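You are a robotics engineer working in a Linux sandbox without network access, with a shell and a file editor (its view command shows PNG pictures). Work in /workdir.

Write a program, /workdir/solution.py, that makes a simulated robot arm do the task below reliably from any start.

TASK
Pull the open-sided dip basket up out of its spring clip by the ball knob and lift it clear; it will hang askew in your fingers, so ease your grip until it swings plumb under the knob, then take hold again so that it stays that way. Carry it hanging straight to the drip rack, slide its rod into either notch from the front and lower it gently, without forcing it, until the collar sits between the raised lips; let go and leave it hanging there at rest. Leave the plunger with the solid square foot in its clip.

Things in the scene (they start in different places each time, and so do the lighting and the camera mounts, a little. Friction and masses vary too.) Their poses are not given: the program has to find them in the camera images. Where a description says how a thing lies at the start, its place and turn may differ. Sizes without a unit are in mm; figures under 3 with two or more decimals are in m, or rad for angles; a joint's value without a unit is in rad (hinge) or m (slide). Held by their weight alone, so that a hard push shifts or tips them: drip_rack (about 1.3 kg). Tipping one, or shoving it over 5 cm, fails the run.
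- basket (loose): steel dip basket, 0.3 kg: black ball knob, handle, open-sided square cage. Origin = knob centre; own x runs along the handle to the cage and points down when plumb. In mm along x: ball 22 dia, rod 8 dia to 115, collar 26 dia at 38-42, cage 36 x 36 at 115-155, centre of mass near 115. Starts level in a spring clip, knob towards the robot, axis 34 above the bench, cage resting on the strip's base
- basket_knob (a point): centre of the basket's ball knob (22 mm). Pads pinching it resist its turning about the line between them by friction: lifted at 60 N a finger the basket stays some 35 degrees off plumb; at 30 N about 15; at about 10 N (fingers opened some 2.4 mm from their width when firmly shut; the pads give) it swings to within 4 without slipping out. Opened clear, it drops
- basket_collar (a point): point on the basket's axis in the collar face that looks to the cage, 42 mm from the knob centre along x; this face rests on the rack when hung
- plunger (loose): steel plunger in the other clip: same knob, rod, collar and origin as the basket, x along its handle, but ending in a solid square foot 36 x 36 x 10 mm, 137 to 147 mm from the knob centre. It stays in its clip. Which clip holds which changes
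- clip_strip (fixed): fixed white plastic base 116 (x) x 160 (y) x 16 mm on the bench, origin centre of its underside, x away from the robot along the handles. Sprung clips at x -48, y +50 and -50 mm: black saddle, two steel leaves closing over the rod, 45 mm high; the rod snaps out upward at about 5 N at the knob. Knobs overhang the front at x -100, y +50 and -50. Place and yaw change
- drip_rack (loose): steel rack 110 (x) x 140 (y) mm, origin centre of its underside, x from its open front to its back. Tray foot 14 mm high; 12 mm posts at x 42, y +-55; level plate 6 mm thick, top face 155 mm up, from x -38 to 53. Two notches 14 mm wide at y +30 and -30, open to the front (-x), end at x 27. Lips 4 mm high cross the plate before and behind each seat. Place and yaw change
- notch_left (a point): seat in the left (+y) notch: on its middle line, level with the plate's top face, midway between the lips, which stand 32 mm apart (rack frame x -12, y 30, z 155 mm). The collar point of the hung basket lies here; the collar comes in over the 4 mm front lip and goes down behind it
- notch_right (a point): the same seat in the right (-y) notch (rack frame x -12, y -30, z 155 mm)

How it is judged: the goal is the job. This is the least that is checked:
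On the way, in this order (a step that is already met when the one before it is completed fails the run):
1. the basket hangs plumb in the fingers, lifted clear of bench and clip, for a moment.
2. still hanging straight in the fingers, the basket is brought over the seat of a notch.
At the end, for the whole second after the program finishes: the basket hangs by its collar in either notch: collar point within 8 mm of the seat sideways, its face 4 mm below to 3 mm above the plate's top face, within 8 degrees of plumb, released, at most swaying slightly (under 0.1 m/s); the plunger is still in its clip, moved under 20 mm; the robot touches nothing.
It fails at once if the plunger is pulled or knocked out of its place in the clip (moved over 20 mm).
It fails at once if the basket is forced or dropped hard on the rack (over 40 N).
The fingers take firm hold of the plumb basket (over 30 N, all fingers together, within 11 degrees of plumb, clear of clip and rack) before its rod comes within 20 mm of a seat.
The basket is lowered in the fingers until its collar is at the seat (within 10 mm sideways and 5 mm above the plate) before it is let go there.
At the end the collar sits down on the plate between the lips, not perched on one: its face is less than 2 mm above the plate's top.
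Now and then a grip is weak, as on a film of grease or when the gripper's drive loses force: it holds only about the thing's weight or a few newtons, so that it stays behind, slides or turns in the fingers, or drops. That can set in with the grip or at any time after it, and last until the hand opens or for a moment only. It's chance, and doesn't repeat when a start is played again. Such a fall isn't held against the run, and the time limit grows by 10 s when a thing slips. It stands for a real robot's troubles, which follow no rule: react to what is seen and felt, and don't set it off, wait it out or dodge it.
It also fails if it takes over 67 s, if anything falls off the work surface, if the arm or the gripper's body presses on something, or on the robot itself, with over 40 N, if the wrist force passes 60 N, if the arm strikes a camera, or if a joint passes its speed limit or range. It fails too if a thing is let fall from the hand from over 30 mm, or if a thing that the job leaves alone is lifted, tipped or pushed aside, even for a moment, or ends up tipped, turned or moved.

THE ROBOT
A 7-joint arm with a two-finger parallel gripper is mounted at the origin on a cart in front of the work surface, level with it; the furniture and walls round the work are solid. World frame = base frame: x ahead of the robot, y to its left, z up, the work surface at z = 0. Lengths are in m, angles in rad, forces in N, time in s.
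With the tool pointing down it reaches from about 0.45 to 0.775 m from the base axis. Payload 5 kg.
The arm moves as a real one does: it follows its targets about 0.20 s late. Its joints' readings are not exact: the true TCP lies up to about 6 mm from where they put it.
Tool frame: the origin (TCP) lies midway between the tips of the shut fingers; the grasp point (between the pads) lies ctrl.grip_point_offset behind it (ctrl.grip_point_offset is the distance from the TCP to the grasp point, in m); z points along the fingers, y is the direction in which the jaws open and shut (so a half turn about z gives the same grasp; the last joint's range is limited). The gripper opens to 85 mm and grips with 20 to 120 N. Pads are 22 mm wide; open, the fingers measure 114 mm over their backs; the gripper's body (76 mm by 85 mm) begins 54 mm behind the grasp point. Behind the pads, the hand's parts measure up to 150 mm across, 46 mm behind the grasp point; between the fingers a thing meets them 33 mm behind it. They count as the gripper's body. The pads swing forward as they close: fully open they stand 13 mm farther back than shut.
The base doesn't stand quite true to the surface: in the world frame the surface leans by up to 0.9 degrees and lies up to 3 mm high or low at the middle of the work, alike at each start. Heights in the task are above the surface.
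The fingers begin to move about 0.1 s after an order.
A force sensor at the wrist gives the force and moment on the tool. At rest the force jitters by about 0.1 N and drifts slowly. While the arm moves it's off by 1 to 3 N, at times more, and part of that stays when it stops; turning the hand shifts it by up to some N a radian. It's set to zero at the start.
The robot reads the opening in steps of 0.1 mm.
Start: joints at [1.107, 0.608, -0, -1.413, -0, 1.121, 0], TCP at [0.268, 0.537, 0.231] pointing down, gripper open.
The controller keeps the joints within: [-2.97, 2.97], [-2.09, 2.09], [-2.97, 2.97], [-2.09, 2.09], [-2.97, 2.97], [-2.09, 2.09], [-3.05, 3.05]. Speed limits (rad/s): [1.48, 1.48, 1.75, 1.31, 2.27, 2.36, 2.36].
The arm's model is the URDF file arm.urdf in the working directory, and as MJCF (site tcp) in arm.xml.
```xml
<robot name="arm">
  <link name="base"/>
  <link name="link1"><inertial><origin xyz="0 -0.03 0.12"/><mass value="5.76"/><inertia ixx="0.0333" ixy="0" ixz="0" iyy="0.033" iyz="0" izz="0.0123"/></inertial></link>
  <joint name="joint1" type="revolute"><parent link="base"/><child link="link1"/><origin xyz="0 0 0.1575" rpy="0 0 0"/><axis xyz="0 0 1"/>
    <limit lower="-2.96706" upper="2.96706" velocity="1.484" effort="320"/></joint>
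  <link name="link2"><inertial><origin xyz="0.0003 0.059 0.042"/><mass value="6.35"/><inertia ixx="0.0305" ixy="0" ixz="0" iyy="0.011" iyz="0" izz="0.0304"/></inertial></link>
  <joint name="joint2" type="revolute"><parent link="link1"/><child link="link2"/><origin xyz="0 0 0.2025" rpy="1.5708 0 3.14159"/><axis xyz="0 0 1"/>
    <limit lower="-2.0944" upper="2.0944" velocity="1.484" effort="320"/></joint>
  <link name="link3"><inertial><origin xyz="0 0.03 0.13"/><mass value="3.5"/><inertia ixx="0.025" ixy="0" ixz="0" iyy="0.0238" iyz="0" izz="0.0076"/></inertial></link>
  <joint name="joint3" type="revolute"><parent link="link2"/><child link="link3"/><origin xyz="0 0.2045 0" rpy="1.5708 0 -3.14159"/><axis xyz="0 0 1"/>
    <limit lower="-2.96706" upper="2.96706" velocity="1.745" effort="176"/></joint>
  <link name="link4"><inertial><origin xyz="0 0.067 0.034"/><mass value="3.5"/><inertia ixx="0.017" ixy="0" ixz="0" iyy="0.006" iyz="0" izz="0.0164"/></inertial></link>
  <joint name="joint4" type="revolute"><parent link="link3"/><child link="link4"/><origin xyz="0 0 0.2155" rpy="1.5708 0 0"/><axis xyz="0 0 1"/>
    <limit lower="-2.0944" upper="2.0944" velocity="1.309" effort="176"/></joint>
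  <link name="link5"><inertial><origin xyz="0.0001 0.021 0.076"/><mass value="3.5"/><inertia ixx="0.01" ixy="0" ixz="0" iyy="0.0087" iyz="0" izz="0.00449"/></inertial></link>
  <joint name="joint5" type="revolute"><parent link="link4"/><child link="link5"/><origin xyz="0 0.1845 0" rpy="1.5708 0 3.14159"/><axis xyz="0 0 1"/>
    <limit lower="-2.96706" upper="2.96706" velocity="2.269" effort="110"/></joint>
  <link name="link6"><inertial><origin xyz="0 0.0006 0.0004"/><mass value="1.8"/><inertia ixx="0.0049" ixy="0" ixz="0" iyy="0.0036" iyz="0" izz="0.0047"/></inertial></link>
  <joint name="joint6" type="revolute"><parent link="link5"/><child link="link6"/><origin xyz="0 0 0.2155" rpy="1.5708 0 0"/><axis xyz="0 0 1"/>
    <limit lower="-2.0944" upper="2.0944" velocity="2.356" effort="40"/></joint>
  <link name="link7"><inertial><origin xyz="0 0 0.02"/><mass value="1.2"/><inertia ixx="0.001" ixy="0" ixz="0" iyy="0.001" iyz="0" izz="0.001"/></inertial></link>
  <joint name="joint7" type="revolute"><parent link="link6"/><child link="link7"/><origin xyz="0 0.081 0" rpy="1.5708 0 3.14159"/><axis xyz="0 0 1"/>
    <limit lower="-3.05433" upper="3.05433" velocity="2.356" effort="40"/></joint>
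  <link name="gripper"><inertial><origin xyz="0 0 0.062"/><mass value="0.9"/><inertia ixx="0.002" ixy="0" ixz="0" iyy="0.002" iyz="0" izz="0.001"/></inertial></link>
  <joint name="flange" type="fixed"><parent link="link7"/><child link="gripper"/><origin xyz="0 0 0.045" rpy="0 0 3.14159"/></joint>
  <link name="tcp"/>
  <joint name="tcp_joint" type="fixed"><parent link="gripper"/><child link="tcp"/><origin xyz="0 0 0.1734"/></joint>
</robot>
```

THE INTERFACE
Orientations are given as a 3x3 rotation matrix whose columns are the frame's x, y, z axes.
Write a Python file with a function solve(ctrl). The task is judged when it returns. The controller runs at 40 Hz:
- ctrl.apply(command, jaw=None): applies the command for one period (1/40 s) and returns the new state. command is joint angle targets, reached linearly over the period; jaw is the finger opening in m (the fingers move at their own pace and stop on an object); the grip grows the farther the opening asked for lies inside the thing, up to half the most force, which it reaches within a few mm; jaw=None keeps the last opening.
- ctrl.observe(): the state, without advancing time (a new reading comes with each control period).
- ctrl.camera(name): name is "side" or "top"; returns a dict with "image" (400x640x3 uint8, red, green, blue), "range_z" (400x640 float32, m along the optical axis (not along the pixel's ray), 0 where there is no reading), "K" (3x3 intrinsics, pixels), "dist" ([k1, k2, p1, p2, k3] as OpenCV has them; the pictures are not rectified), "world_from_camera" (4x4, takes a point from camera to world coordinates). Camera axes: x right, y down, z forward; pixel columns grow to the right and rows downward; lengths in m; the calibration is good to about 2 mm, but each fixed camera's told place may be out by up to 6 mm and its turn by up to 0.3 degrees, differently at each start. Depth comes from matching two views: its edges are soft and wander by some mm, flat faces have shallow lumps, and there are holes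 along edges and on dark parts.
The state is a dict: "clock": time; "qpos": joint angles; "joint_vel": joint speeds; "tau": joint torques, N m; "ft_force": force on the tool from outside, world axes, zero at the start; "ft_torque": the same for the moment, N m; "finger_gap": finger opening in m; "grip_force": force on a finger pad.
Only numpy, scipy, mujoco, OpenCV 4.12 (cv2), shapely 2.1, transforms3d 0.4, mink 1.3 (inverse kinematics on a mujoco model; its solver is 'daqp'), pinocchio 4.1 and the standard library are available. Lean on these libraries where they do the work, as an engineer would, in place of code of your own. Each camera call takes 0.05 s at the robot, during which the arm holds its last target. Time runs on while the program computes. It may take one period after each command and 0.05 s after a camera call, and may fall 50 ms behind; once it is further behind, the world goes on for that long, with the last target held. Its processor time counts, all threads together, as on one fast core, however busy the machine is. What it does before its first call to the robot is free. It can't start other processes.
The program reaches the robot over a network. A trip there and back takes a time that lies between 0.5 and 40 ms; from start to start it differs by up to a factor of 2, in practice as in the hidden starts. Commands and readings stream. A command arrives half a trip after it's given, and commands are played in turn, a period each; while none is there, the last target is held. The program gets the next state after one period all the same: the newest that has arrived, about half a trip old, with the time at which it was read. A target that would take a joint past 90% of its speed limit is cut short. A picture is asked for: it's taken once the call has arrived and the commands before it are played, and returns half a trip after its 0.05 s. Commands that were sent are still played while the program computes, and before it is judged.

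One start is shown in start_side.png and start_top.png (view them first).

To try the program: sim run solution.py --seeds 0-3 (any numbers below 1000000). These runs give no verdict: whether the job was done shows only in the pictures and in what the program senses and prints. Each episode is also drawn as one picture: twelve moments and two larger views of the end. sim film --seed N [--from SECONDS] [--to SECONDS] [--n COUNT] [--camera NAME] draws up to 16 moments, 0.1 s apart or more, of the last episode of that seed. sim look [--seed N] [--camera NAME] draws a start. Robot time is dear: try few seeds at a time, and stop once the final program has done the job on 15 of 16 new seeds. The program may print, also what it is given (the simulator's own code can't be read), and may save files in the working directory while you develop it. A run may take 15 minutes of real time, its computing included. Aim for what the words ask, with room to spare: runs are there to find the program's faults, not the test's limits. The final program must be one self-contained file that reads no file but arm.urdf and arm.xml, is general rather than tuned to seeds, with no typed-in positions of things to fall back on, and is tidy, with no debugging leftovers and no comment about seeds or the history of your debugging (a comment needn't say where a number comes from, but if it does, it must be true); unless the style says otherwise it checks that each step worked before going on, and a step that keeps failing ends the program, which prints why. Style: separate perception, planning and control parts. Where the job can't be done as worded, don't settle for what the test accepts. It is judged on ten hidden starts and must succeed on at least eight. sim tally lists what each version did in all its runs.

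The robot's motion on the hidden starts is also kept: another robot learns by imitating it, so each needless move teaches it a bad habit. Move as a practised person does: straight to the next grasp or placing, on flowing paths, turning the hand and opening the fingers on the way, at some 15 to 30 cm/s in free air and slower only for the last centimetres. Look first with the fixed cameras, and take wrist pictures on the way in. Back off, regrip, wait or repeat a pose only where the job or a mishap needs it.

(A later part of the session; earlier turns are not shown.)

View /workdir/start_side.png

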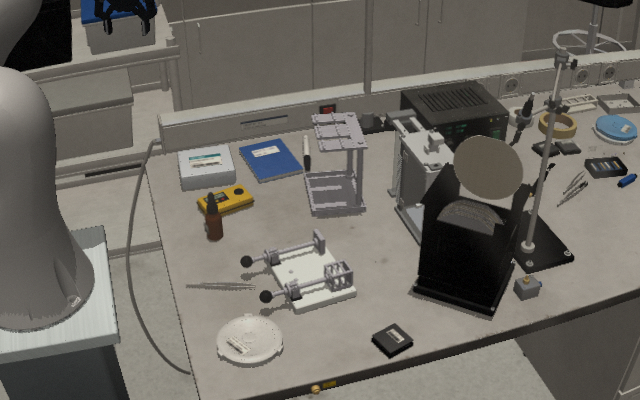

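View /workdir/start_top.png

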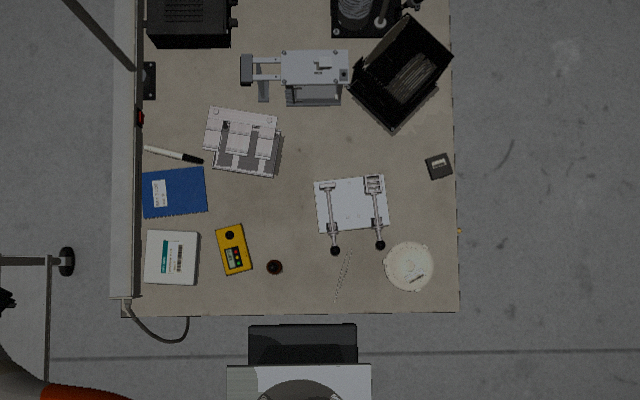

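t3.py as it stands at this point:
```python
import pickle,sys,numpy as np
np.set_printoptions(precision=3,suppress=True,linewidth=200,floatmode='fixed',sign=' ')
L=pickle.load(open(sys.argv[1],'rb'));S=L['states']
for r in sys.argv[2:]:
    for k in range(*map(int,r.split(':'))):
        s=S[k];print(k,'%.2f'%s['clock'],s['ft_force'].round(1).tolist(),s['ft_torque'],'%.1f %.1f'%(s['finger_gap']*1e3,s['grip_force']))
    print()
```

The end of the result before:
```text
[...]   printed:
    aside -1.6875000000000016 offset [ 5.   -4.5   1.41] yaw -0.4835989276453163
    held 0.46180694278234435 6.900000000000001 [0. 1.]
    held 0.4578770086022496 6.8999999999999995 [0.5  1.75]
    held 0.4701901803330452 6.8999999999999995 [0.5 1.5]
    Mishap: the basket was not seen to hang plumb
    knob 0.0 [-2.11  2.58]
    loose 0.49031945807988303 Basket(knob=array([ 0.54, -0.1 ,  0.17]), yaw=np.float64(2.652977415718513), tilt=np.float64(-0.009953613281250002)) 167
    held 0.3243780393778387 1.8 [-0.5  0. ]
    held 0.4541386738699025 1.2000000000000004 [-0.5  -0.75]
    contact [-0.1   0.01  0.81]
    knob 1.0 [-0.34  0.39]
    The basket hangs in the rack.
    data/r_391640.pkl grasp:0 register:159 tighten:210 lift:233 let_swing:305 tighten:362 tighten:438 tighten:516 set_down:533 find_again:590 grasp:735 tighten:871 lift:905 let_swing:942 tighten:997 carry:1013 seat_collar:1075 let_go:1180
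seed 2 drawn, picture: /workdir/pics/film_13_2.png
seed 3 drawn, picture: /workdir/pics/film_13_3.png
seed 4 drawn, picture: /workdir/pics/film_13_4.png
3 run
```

View /workdir/pics/film_13_4.png

```bash
cd /workdir; python t3.py data/r_391640.pkl 210:305:4 305:385:2; python t3.py data/r_375527.pkl 340:450:3 555:600:2;  python t3.py data/r_390808.pkl 550:600:2
```

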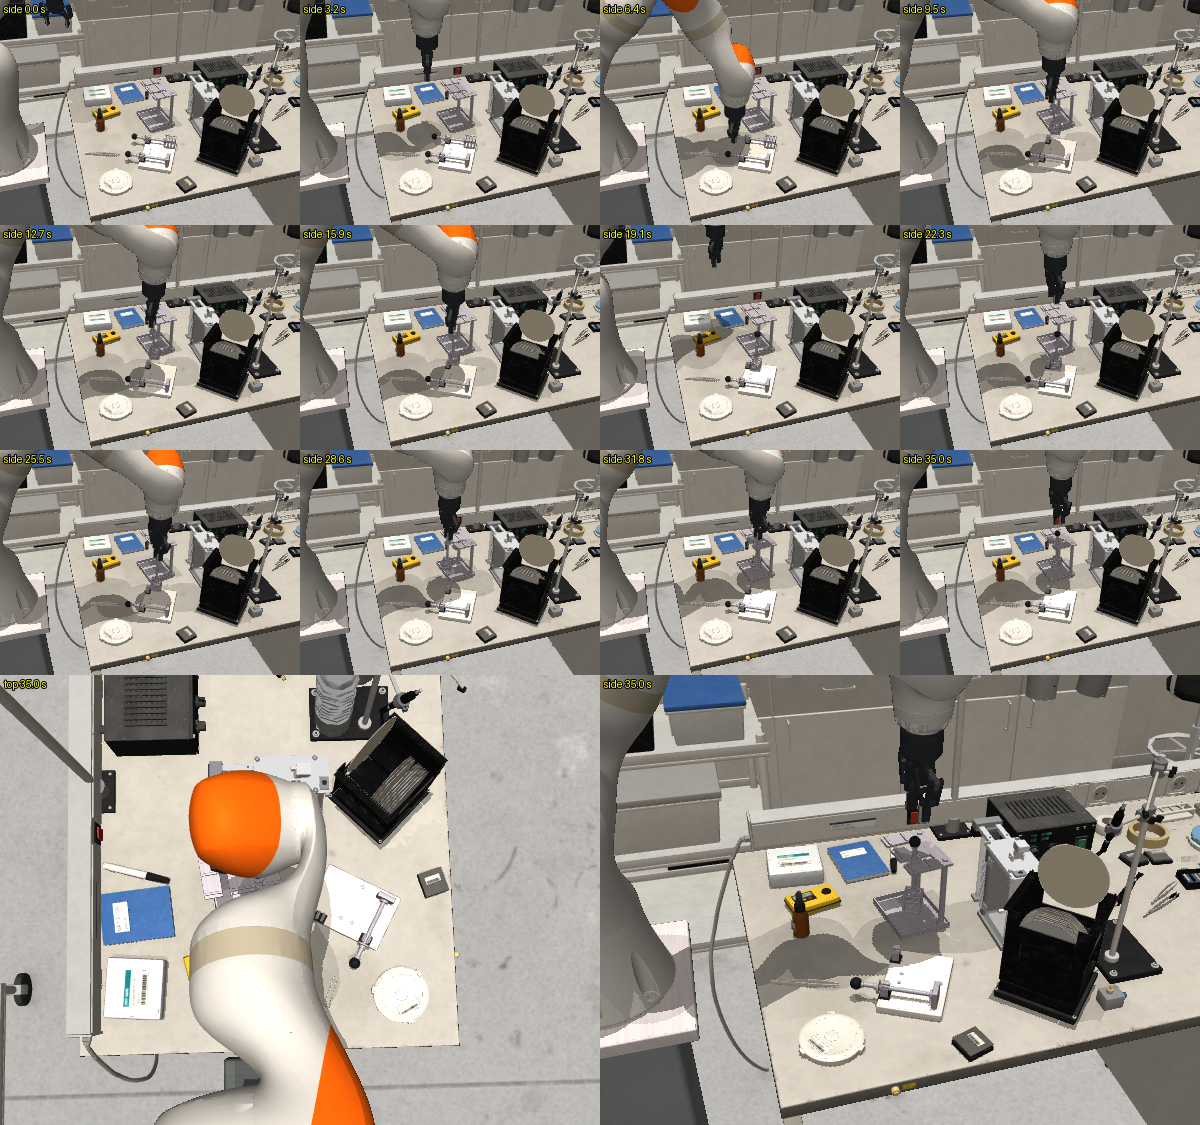

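```text
210 6.21 [1.1, 1.8, 0.0] [ 0.043 -0.026 -0.016] 24.0 0.0
214 6.31 [0.6, 1.3, 0.1] [ 0.045 -0.003 -0.014] 24.0 0.0
218 6.41 [0.6, 1.5, 0.3] [ 0.091  0.011 -0.006] 22.1 0.1
222 6.51 [-0.1, 1.8, 0.5] [ 0.143  0.123 -0.009] 21.1 8.0
226 6.61 [-0.4, 2.0, 1.6] [ 0.160  0.147 -0.000] 20.2 24.7
230 6.71 [-0.7, 2.0, 2.4] [ 0.192  0.173  0.018] 19.4 45.1
234 6.81 [-0.7, 2.2, 2.8] [ 0.206  0.195  0.009] 18.9 58.4
238 6.91 [-0.3, 2.3, 1.8] [ 0.183  0.150  0.005] 18.9 58.4
242 7.01 [1.4, 1.4, -1.3] [ 0.019 -0.116  0.004] 18.9 58.5
246 7.11 [1.5, 1.5, -7.0] [ 0.050 -0.204  0.016] 18.9 58.7
250 7.21 [1.3, 1.5, -3.2] [ 0.119 -0.065  0.007] 18.9 58.9
254 7.31 [2.1, 1.9, -0.0] [ 0.179  0.001  0.002] 18.9 59.1
258 7.41 [0.7, 1.4, -3.9] [ 0.140  0.176 -0.024] 18.9 58.9
262 7.51 [0.8, 1.6, -3.7] [ 0.180  0.229 -0.032] 18.9 58.9
266 7.61 [0.9, 1.9, -2.4] [ 0.174  0.235 -0.015] 18.9 58.7
270 7.71 [1.6, 1.7, -1.9] [ 0.181  0.245 -0.022] 18.9 58.6
274 7.81 [0.6, 1.7, -3.5] [ 0.198  0.279 -0.016] 18.9 58.6
278 7.91 [-0.1, 3.1, -3.4] [ 0.215  0.311 -0.023] 18.9 58.6
282 8.01 [-0.2, 2.5, -4.0] [ 0.229  0.328 -0.025] 18.9 58.6
286 8.11 [0.2, 1.3, -4.9] [ 0.140  0.230 -0.033] 18.9 58.6
290 8.21 [1.5, 1.0, -4.6] [ 0.197  0.292 -0.030] 18.9 58.6
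294 8.31 [1.9, 1.8, -3.6] [ 0.170  0.235 -0.023] 18.9 58.6
298 8.41 [0.2, 1.1, -3.0] [ 0.088  0.063 -0.026] 18.9 58.6
302 8.51 [0.2, 1.6, -3.1] [ 0.122  0.146 -0.020] 18.9 58.6

305 8.58 [0.1, 0.9, -2.9] [ 0.155  0.237 -0.020] 18.9 58.6
307 8.63 [0.4, 0.9, -3.1] [ 0.151  0.224 -0.016] 18.9 58.6
309 8.68 [0.9, 1.7, -3.0] [ 0.146  0.193 -0.027] 18.9 58.6
311 8.73 [0.7, 1.5, -3.3] [ 0.141  0.187 -0.013] 18.9 58.6
313 8.78 [1.0, 1.6, -2.7] [ 0.098  0.123 -0.028] 19.2 45.8
315 8.83 [0.5, 1.3, -3.4] [ 0.113  0.163 -0.013] 19.3 42.6
317 8.88 [1.0, 1.4, -3.0] [ 0.083  0.087 -0.022] 19.4 39.7
319 8.93 [1.0, 1.2, -3.3] [ 0.075  0.095 -0.006] 19.5 36.8
321 8.98 [0.8, 1.1, -3.9] [ 0.062  0.076 -0.018] 19.6 34.0
323 9.03 [0.9, 1.4, -3.6] [ 0.068  0.080 -0.015] 19.8 31.2
325 9.08 [0.5, 1.7, -3.5] [ 0.095  0.110 -0.009] 19.9 28.6
327 9.13 [0.6, 1.6, -3.7] [ 0.099  0.143 -0.017] 20.0 26.0
329 9.18 [0.1, 1.7, -3.8] [ 0.103  0.134 -0.025] 20.1 23.5
331 9.23 [0.3, 1.7, -3.4] [ 0.103  0.148 -0.012] 20.2 21.2
333 9.28 [0.1, 1.8, -3.9] [ 0.121  0.149 -0.020] 20.3 18.9
335 9.33 [0.4, 1.6, -3.5] [ 0.082  0.110 -0.017] 20.4 16.8
337 9.38 [0.3, 1.6, -3.5] [ 0.073  0.066 -0.022] 20.5 14.9
339 9.43 [0.4, 1.8, -3.8] [ 0.033  0.003 -0.011] 20.6 13.5
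341 9.48 [0.8, 1.2, -3.4] [ 0.016 -0.044 -0.004] 20.8 12.3
343 9.53 [0.9, 1.3, -3.2] [-0.002 -0.055 -0.018] 20.8 11.5
345 9.58 [0.9, 1.2, -3.3] [-0.008 -0.059 -0.018] 20.8 10.8
347 9.63 [0.8, 1.6, -3.5] [ 0.012 -0.043 -0.020] 20.9 10.4
349 9.68 [0.7, 1.5, -3.4] [ 0.014 -0.007 -0.005] 20.9 10.0
351 9.73 [0.4, 1.3, -3.4] [ 0.047  0.030 -0.011] 20.9 9.8
353 9.78 [0.4, 1.4, -3.6] [ 0.064  0.042 -0.027] 20.9 9.8
355 9.83 [0.4, 1.5, -3.6] [ 0.052  0.055 -0.019] 20.9 9.8
357 9.88 [0.4, 1.4, -3.4] [ 0.057  0.054 -0.013] 20.9 9.8
359 9.93 [0.6, 1.6, -3.4] [ 0.044  0.027 -0.016] 20.9 9.8
361 9.98 [0.8, 1.0, -3.6] [ 0.024  0.006 -0.017] 20.9 9.8
363 10.03 [0.7, 1.4, -3.7] [ 0.008 -0.031 -0.024] 20.9 9.8
365 10.08 [0.7, 1.6, -3.7] [ 0.003 -0.050 -0.023] 20.9 9.8
367 10.13 [0.8, 1.2, -3.6] [-0.001 -0.055 -0.022] 20.9 10.8
369 10.18 [0.9, 1.3, -3.6] [ 0.006 -0.038 -0.021] 20.4 17.7
371 10.23 [0.7, 1.6, -3.8] [ 0.042  0.001 -0.019] 20.1 26.7
373 10.28 [0.5, 1.4, -3.6] [ 0.065  0.069 -0.011] 19.6 36.3
375 10.33 [-0.0, 1.3, -3.5] [ 0.070  0.074 -0.014] 19.2 46.6
377 10.38 [1.0, 1.2, -3.7] [ 0.038  0.005 -0.011] 18.9 60.0
379 10.53 [0.7, 1.2, -3.5] [ 0.021 -0.013 -0.006] 18.8 58.6
381 10.57 [0.4, 1.5, -3.3] [ 0.047  0.040 -0.024] 18.8 58.6
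383 10.62 [0.5, 1.4, -3.5] [ 0.060  0.054 -0.012] 18.8 58.6

340 9.12 [0.1, -0.5, -3.1] [ 0.009 -0.046 -0.006] 20.6 12.9
343 9.19 [0.4, -0.7, -3.4] [ 0.017 -0.098 -0.013] 20.8 11.5
346 9.27 [0.1, -0.7, -3.4] [ 0.010 -0.066 -0.009] 20.9 10.6
349 9.34 [-0.2, -0.7, -3.6] [-0.016  0.021 -0.011] 20.9 10.0
352 9.42 [-0.8, -1.0, -3.7] [-0.028  0.079  0.002] 20.9 9.8
355 9.49 [-0.7, -0.9, -3.5] [-0.035  0.107  0.005] 20.9 9.8
358 9.57 [-0.4, -0.7, -3.4] [-0.033  0.069  0.001] 20.9 9.8
361 9.64 [-0.0, -0.8, -3.2] [-0.006 -0.014 -0.007] 20.9 9.8
364 9.72 [0.3, -0.7, -3.0] [ 0.004 -0.073 -0.009] 20.9 9.8
367 9.79 [0.1, -0.7, -3.1] [ 0.005 -0.079 -0.018] 20.9 10.8
370 9.87 [-0.2, -0.7, -3.5] [-0.015 -0.011 -0.011] 20.2 22.1
373 9.94 [-0.7, -1.2, -3.4] [-0.043  0.116 -0.009] 19.6 36.5
376 10.02 [-0.5, -1.0, -3.8] [-0.034  0.091 -0.008] 19.1 52.1
379 10.18 [-0.3, -1.1, -3.5] [-0.004 -0.015 -0.003] 18.8 58.6
382 10.26 [-0.5, -1.0, -3.6] [-0.034  0.058  0.007] 18.8 58.6
385 10.33 [-0.4, -0.9, -3.6] [-0.041  0.055 -0.008] 18.8 58.6
388 10.41 [-0.6, -1.1, -3.3] [-0.048  0.031 -0.007] 18.8 58.6
391 10.48 [-1.1, -1.2, -3.8] [-0.068  0.035 -0.013] 18.8 58.6
394 10.56 [-0.8, -1.2, -3.4] [-0.077  0.061 -0.011] 18.8 58.6
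397 10.63 [-0.8, -1.2, -4.4] [-0.089  0.074 -0.000] 18.8 58.6
400 10.71 [-0.1, -0.4, -3.5] [-0.078  0.067 -0.003] 18.8 58.6
403 10.78 [-1.1, -1.4, -3.4] [-0.068  0.062 -0.009] 18.8 58.6
406 10.86 [-1.2, -1.2, -2.6] [-0.079  0.061  0.002] 18.8 58.6
409 10.93 [-0.9, -1.1, -3.0] [-0.057  0.043 -0.002] 18.8 58.6
412 11.01 [-0.3, -1.0, -2.7] [-0.026  0.027 -0.015] 18.8 58.6
415 11.08 [-0.6, -0.6, -2.7] [-0.005  0.007 -0.003] 18.8 58.6
418 11.16 [0.1, 0.3, -3.0] [ 0.039 -0.020 -0.003] 18.8 58.6
421 11.23 [-0.2, 0.1, -3.4] [ 0.040 -0.030 -0.009] 18.8 58.6
424 11.31 [-0.4, -0.4, -3.1] [ 0.056 -0.038 -0.012] 18.8 58.6
427 11.38 [0.1, -0.6, -3.8] [ 0.057 -0.032 -0.006] 18.8 58.6
430 11.46 [0.3, 0.5, -3.1] [ 0.045 -0.043 -0.018] 18.8 58.6
433 11.53 [0.4, 0.1, -3.8] [ 0.048 -0.053 -0.006] 18.8 58.6
436 11.61 [-0.1, 0.3, -3.7] [ 0.015 -0.048 -0.009] 18.8 58.6
439 11.68 [-0.1, -0.8, -3.7] [-0.006 -0.020 -0.004] 18.8 58.6
442 11.76 [0.2, -0.2, -3.1] [-0.021 -0.002 -0.002] 18.8 58.6
445 11.83 [0.1, -0.7, -3.0] [-0.016  0.010 -0.007] 18.8 58.6
448 12.00 [0.1, -0.6, -3.1] [-0.031  0.003 -0.004] 18.8 58.6

555 14.68 [-0.1, -0.2, -3.5] [-0.018  0.011 -0.013] 18.8 58.6
557 14.72 [-0.1, -0.6, -3.3] [-0.012  0.015 -0.003] 18.8 58.6
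559 14.78 [-0.4, -0.3, -3.3] [-0.022  0.007 -0.011] 18.8 58.6
561 14.82 [-0.5, -0.6, -3.5] [-0.014  0.007 -0.005] 18.8 58.6
563 14.88 [-0.3, -0.5, -3.5] [-0.014  0.015 -0.004] 18.8 58.6
565 14.93 [-0.6, -0.4, -3.4] [-0.019  0.010 -0.009] 18.8 58.6
567 14.97 [-0.1, -0.4, 0.7] [ 0.019 -0.056 -0.009] 18.8 58.9
569 15.03 [-0.0, 0.3, 4.5] [ 0.099 -0.097 -0.010] 18.8 59.2
571 15.07 [0.5, 0.8, 6.8] [ 0.130 -0.153 -0.018] 18.8 59.4
573 15.12 [0.1, 0.6, 5.0] [ 0.099 -0.097 -0.018] 18.8 59.3
575 15.18 [-0.2, 0.7, 2.9] [ 0.091 -0.074 -0.007] 18.8 59.2
577 15.22 [0.0, 0.2, 1.8] [ 0.066 -0.064 -0.007] 18.8 59.1
579 15.28 [-0.2, 0.1, 0.9] [ 0.042 -0.054 -0.017] 18.8 59.1
581 15.32 [-0.2, 0.2, -0.3] [ 0.008 -0.043 -0.013] 19.1 46.0
583 15.38 [-0.4, 0.1, -1.7] [-0.008 -0.043 -0.003] 20.0 23.6
585 15.43 [-0.1, -0.1, -2.4] [-0.013 -0.038 -0.010] 21.0 7.6
587 15.47 [-0.5, -0.1, -0.2] [ 0.009 -0.040 -0.009] 22.0 0.2
589 15.53 [-0.4, -0.1, 0.4] [-0.011 -0.002 -0.006] 24.5 0.0
591 15.57 [-0.7, 0.0, 0.3] [-0.021  0.000 -0.000] 28.5 0.0
593 15.62 [-0.6, -0.0, 0.5] [-0.010 -0.001 -0.014] 32.5 0.0
595 15.68 [-0.3, 0.1, 0.3] [-0.012 -0.000 -0.011] 34.2 0.0
597 15.72 [-0.6, -0.3, 0.2] [-0.002 -0.008 -0.011] 34.3 0.0
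599 15.78 [-0.4, 0.0, -0.3] [-0.003 -0.007 -0.005] 34.3 0.0

550 14.97 [-0.4, -0.4, -3.9] [-0.016  0.004 -0.009] 18.8 58.6
552 15.02 [-0.5, -1.1, -4.1] [-0.024 -0.006 -0.013] 18.8 58.6
554 15.07 [-0.3, -1.1, -4.0] [-0.029 -0.000 -0.006] 18.8 58.6
556 15.12 [0.2, -1.0, -3.8] [-0.026 -0.011  0.004] 18.8 58.6
558 15.17 [0.1, -0.6, -3.5] [-0.016  0.004 -0.008] 18.8 58.6
560 15.22 [-0.0, -0.9, -3.5] [-0.026 -0.004 -0.022] 18.8 58.6
562 15.27 [-0.1, -0.8, -3.5] [-0.025 -0.005 -0.004] 18.8 58.6
564 15.32 [-0.1, -0.3, 1.6] [ 0.009 -0.010 -0.012] 18.8 59.1
566 15.37 [0.3, -0.5, 7.6] [-0.020  0.037 -0.019] 18.8 59.5
568 15.42 [-0.1, -0.7, 10.3] [-0.074  0.136 -0.007] 18.8 59.7
570 15.47 [-0.2, -0.3, 6.8] [ 0.008  0.122 -0.009] 18.8 59.5
572 15.52 [0.1, -0.4, 4.3] [ 0.035  0.060 -0.013] 18.8 59.3
574 15.57 [0.2, -0.4, 2.6] [ 0.052  0.021 -0.017] 18.8 59.1
576 15.62 [0.3, -0.2, 1.6] [ 0.081  0.002 -0.018] 18.8 59.0
578 15.67 [0.7, -0.7, -1.0] [-0.019 -0.034 -0.005] 19.2 42.9
580 15.72 [0.6, -0.8, -2.5] [ 0.004 -0.029  0.005] 20.2 21.6
582 15.77 [0.8, -0.5, -3.0] [-0.011 -0.036 -0.007] 21.1 6.2
584 15.82 [0.3, -0.6, -0.6] [-0.002 -0.012 -0.015] 22.1 0.0
586 15.87 [0.4, -0.7, -0.5] [-0.011  0.004 -0.011] 25.3 0.0
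588 15.92 [0.4, -0.8, -0.4] [-0.020  0.001 -0.010] 29.3 0.0
590 15.97 [0.2, -0.8, -0.4] [-0.015 -0.007 -0.009] 33.3 0.0
592 16.02 [0.3, -0.9, -0.4] [-0.013 -0.007 -0.009] 34.2 0.0
594 16.07 [0.2, -0.7, -0.7] [-0.013  0.002 -0.009] 34.3 0.0
596 16.12 [0.0, -0.7, -0.7] [-0.020 -0.000 -0.007] 34.3 0.0
598 16.17 [0.2, -0.6, -1.0] [-0.021  0.000  0.001] 34.3 0.0
```

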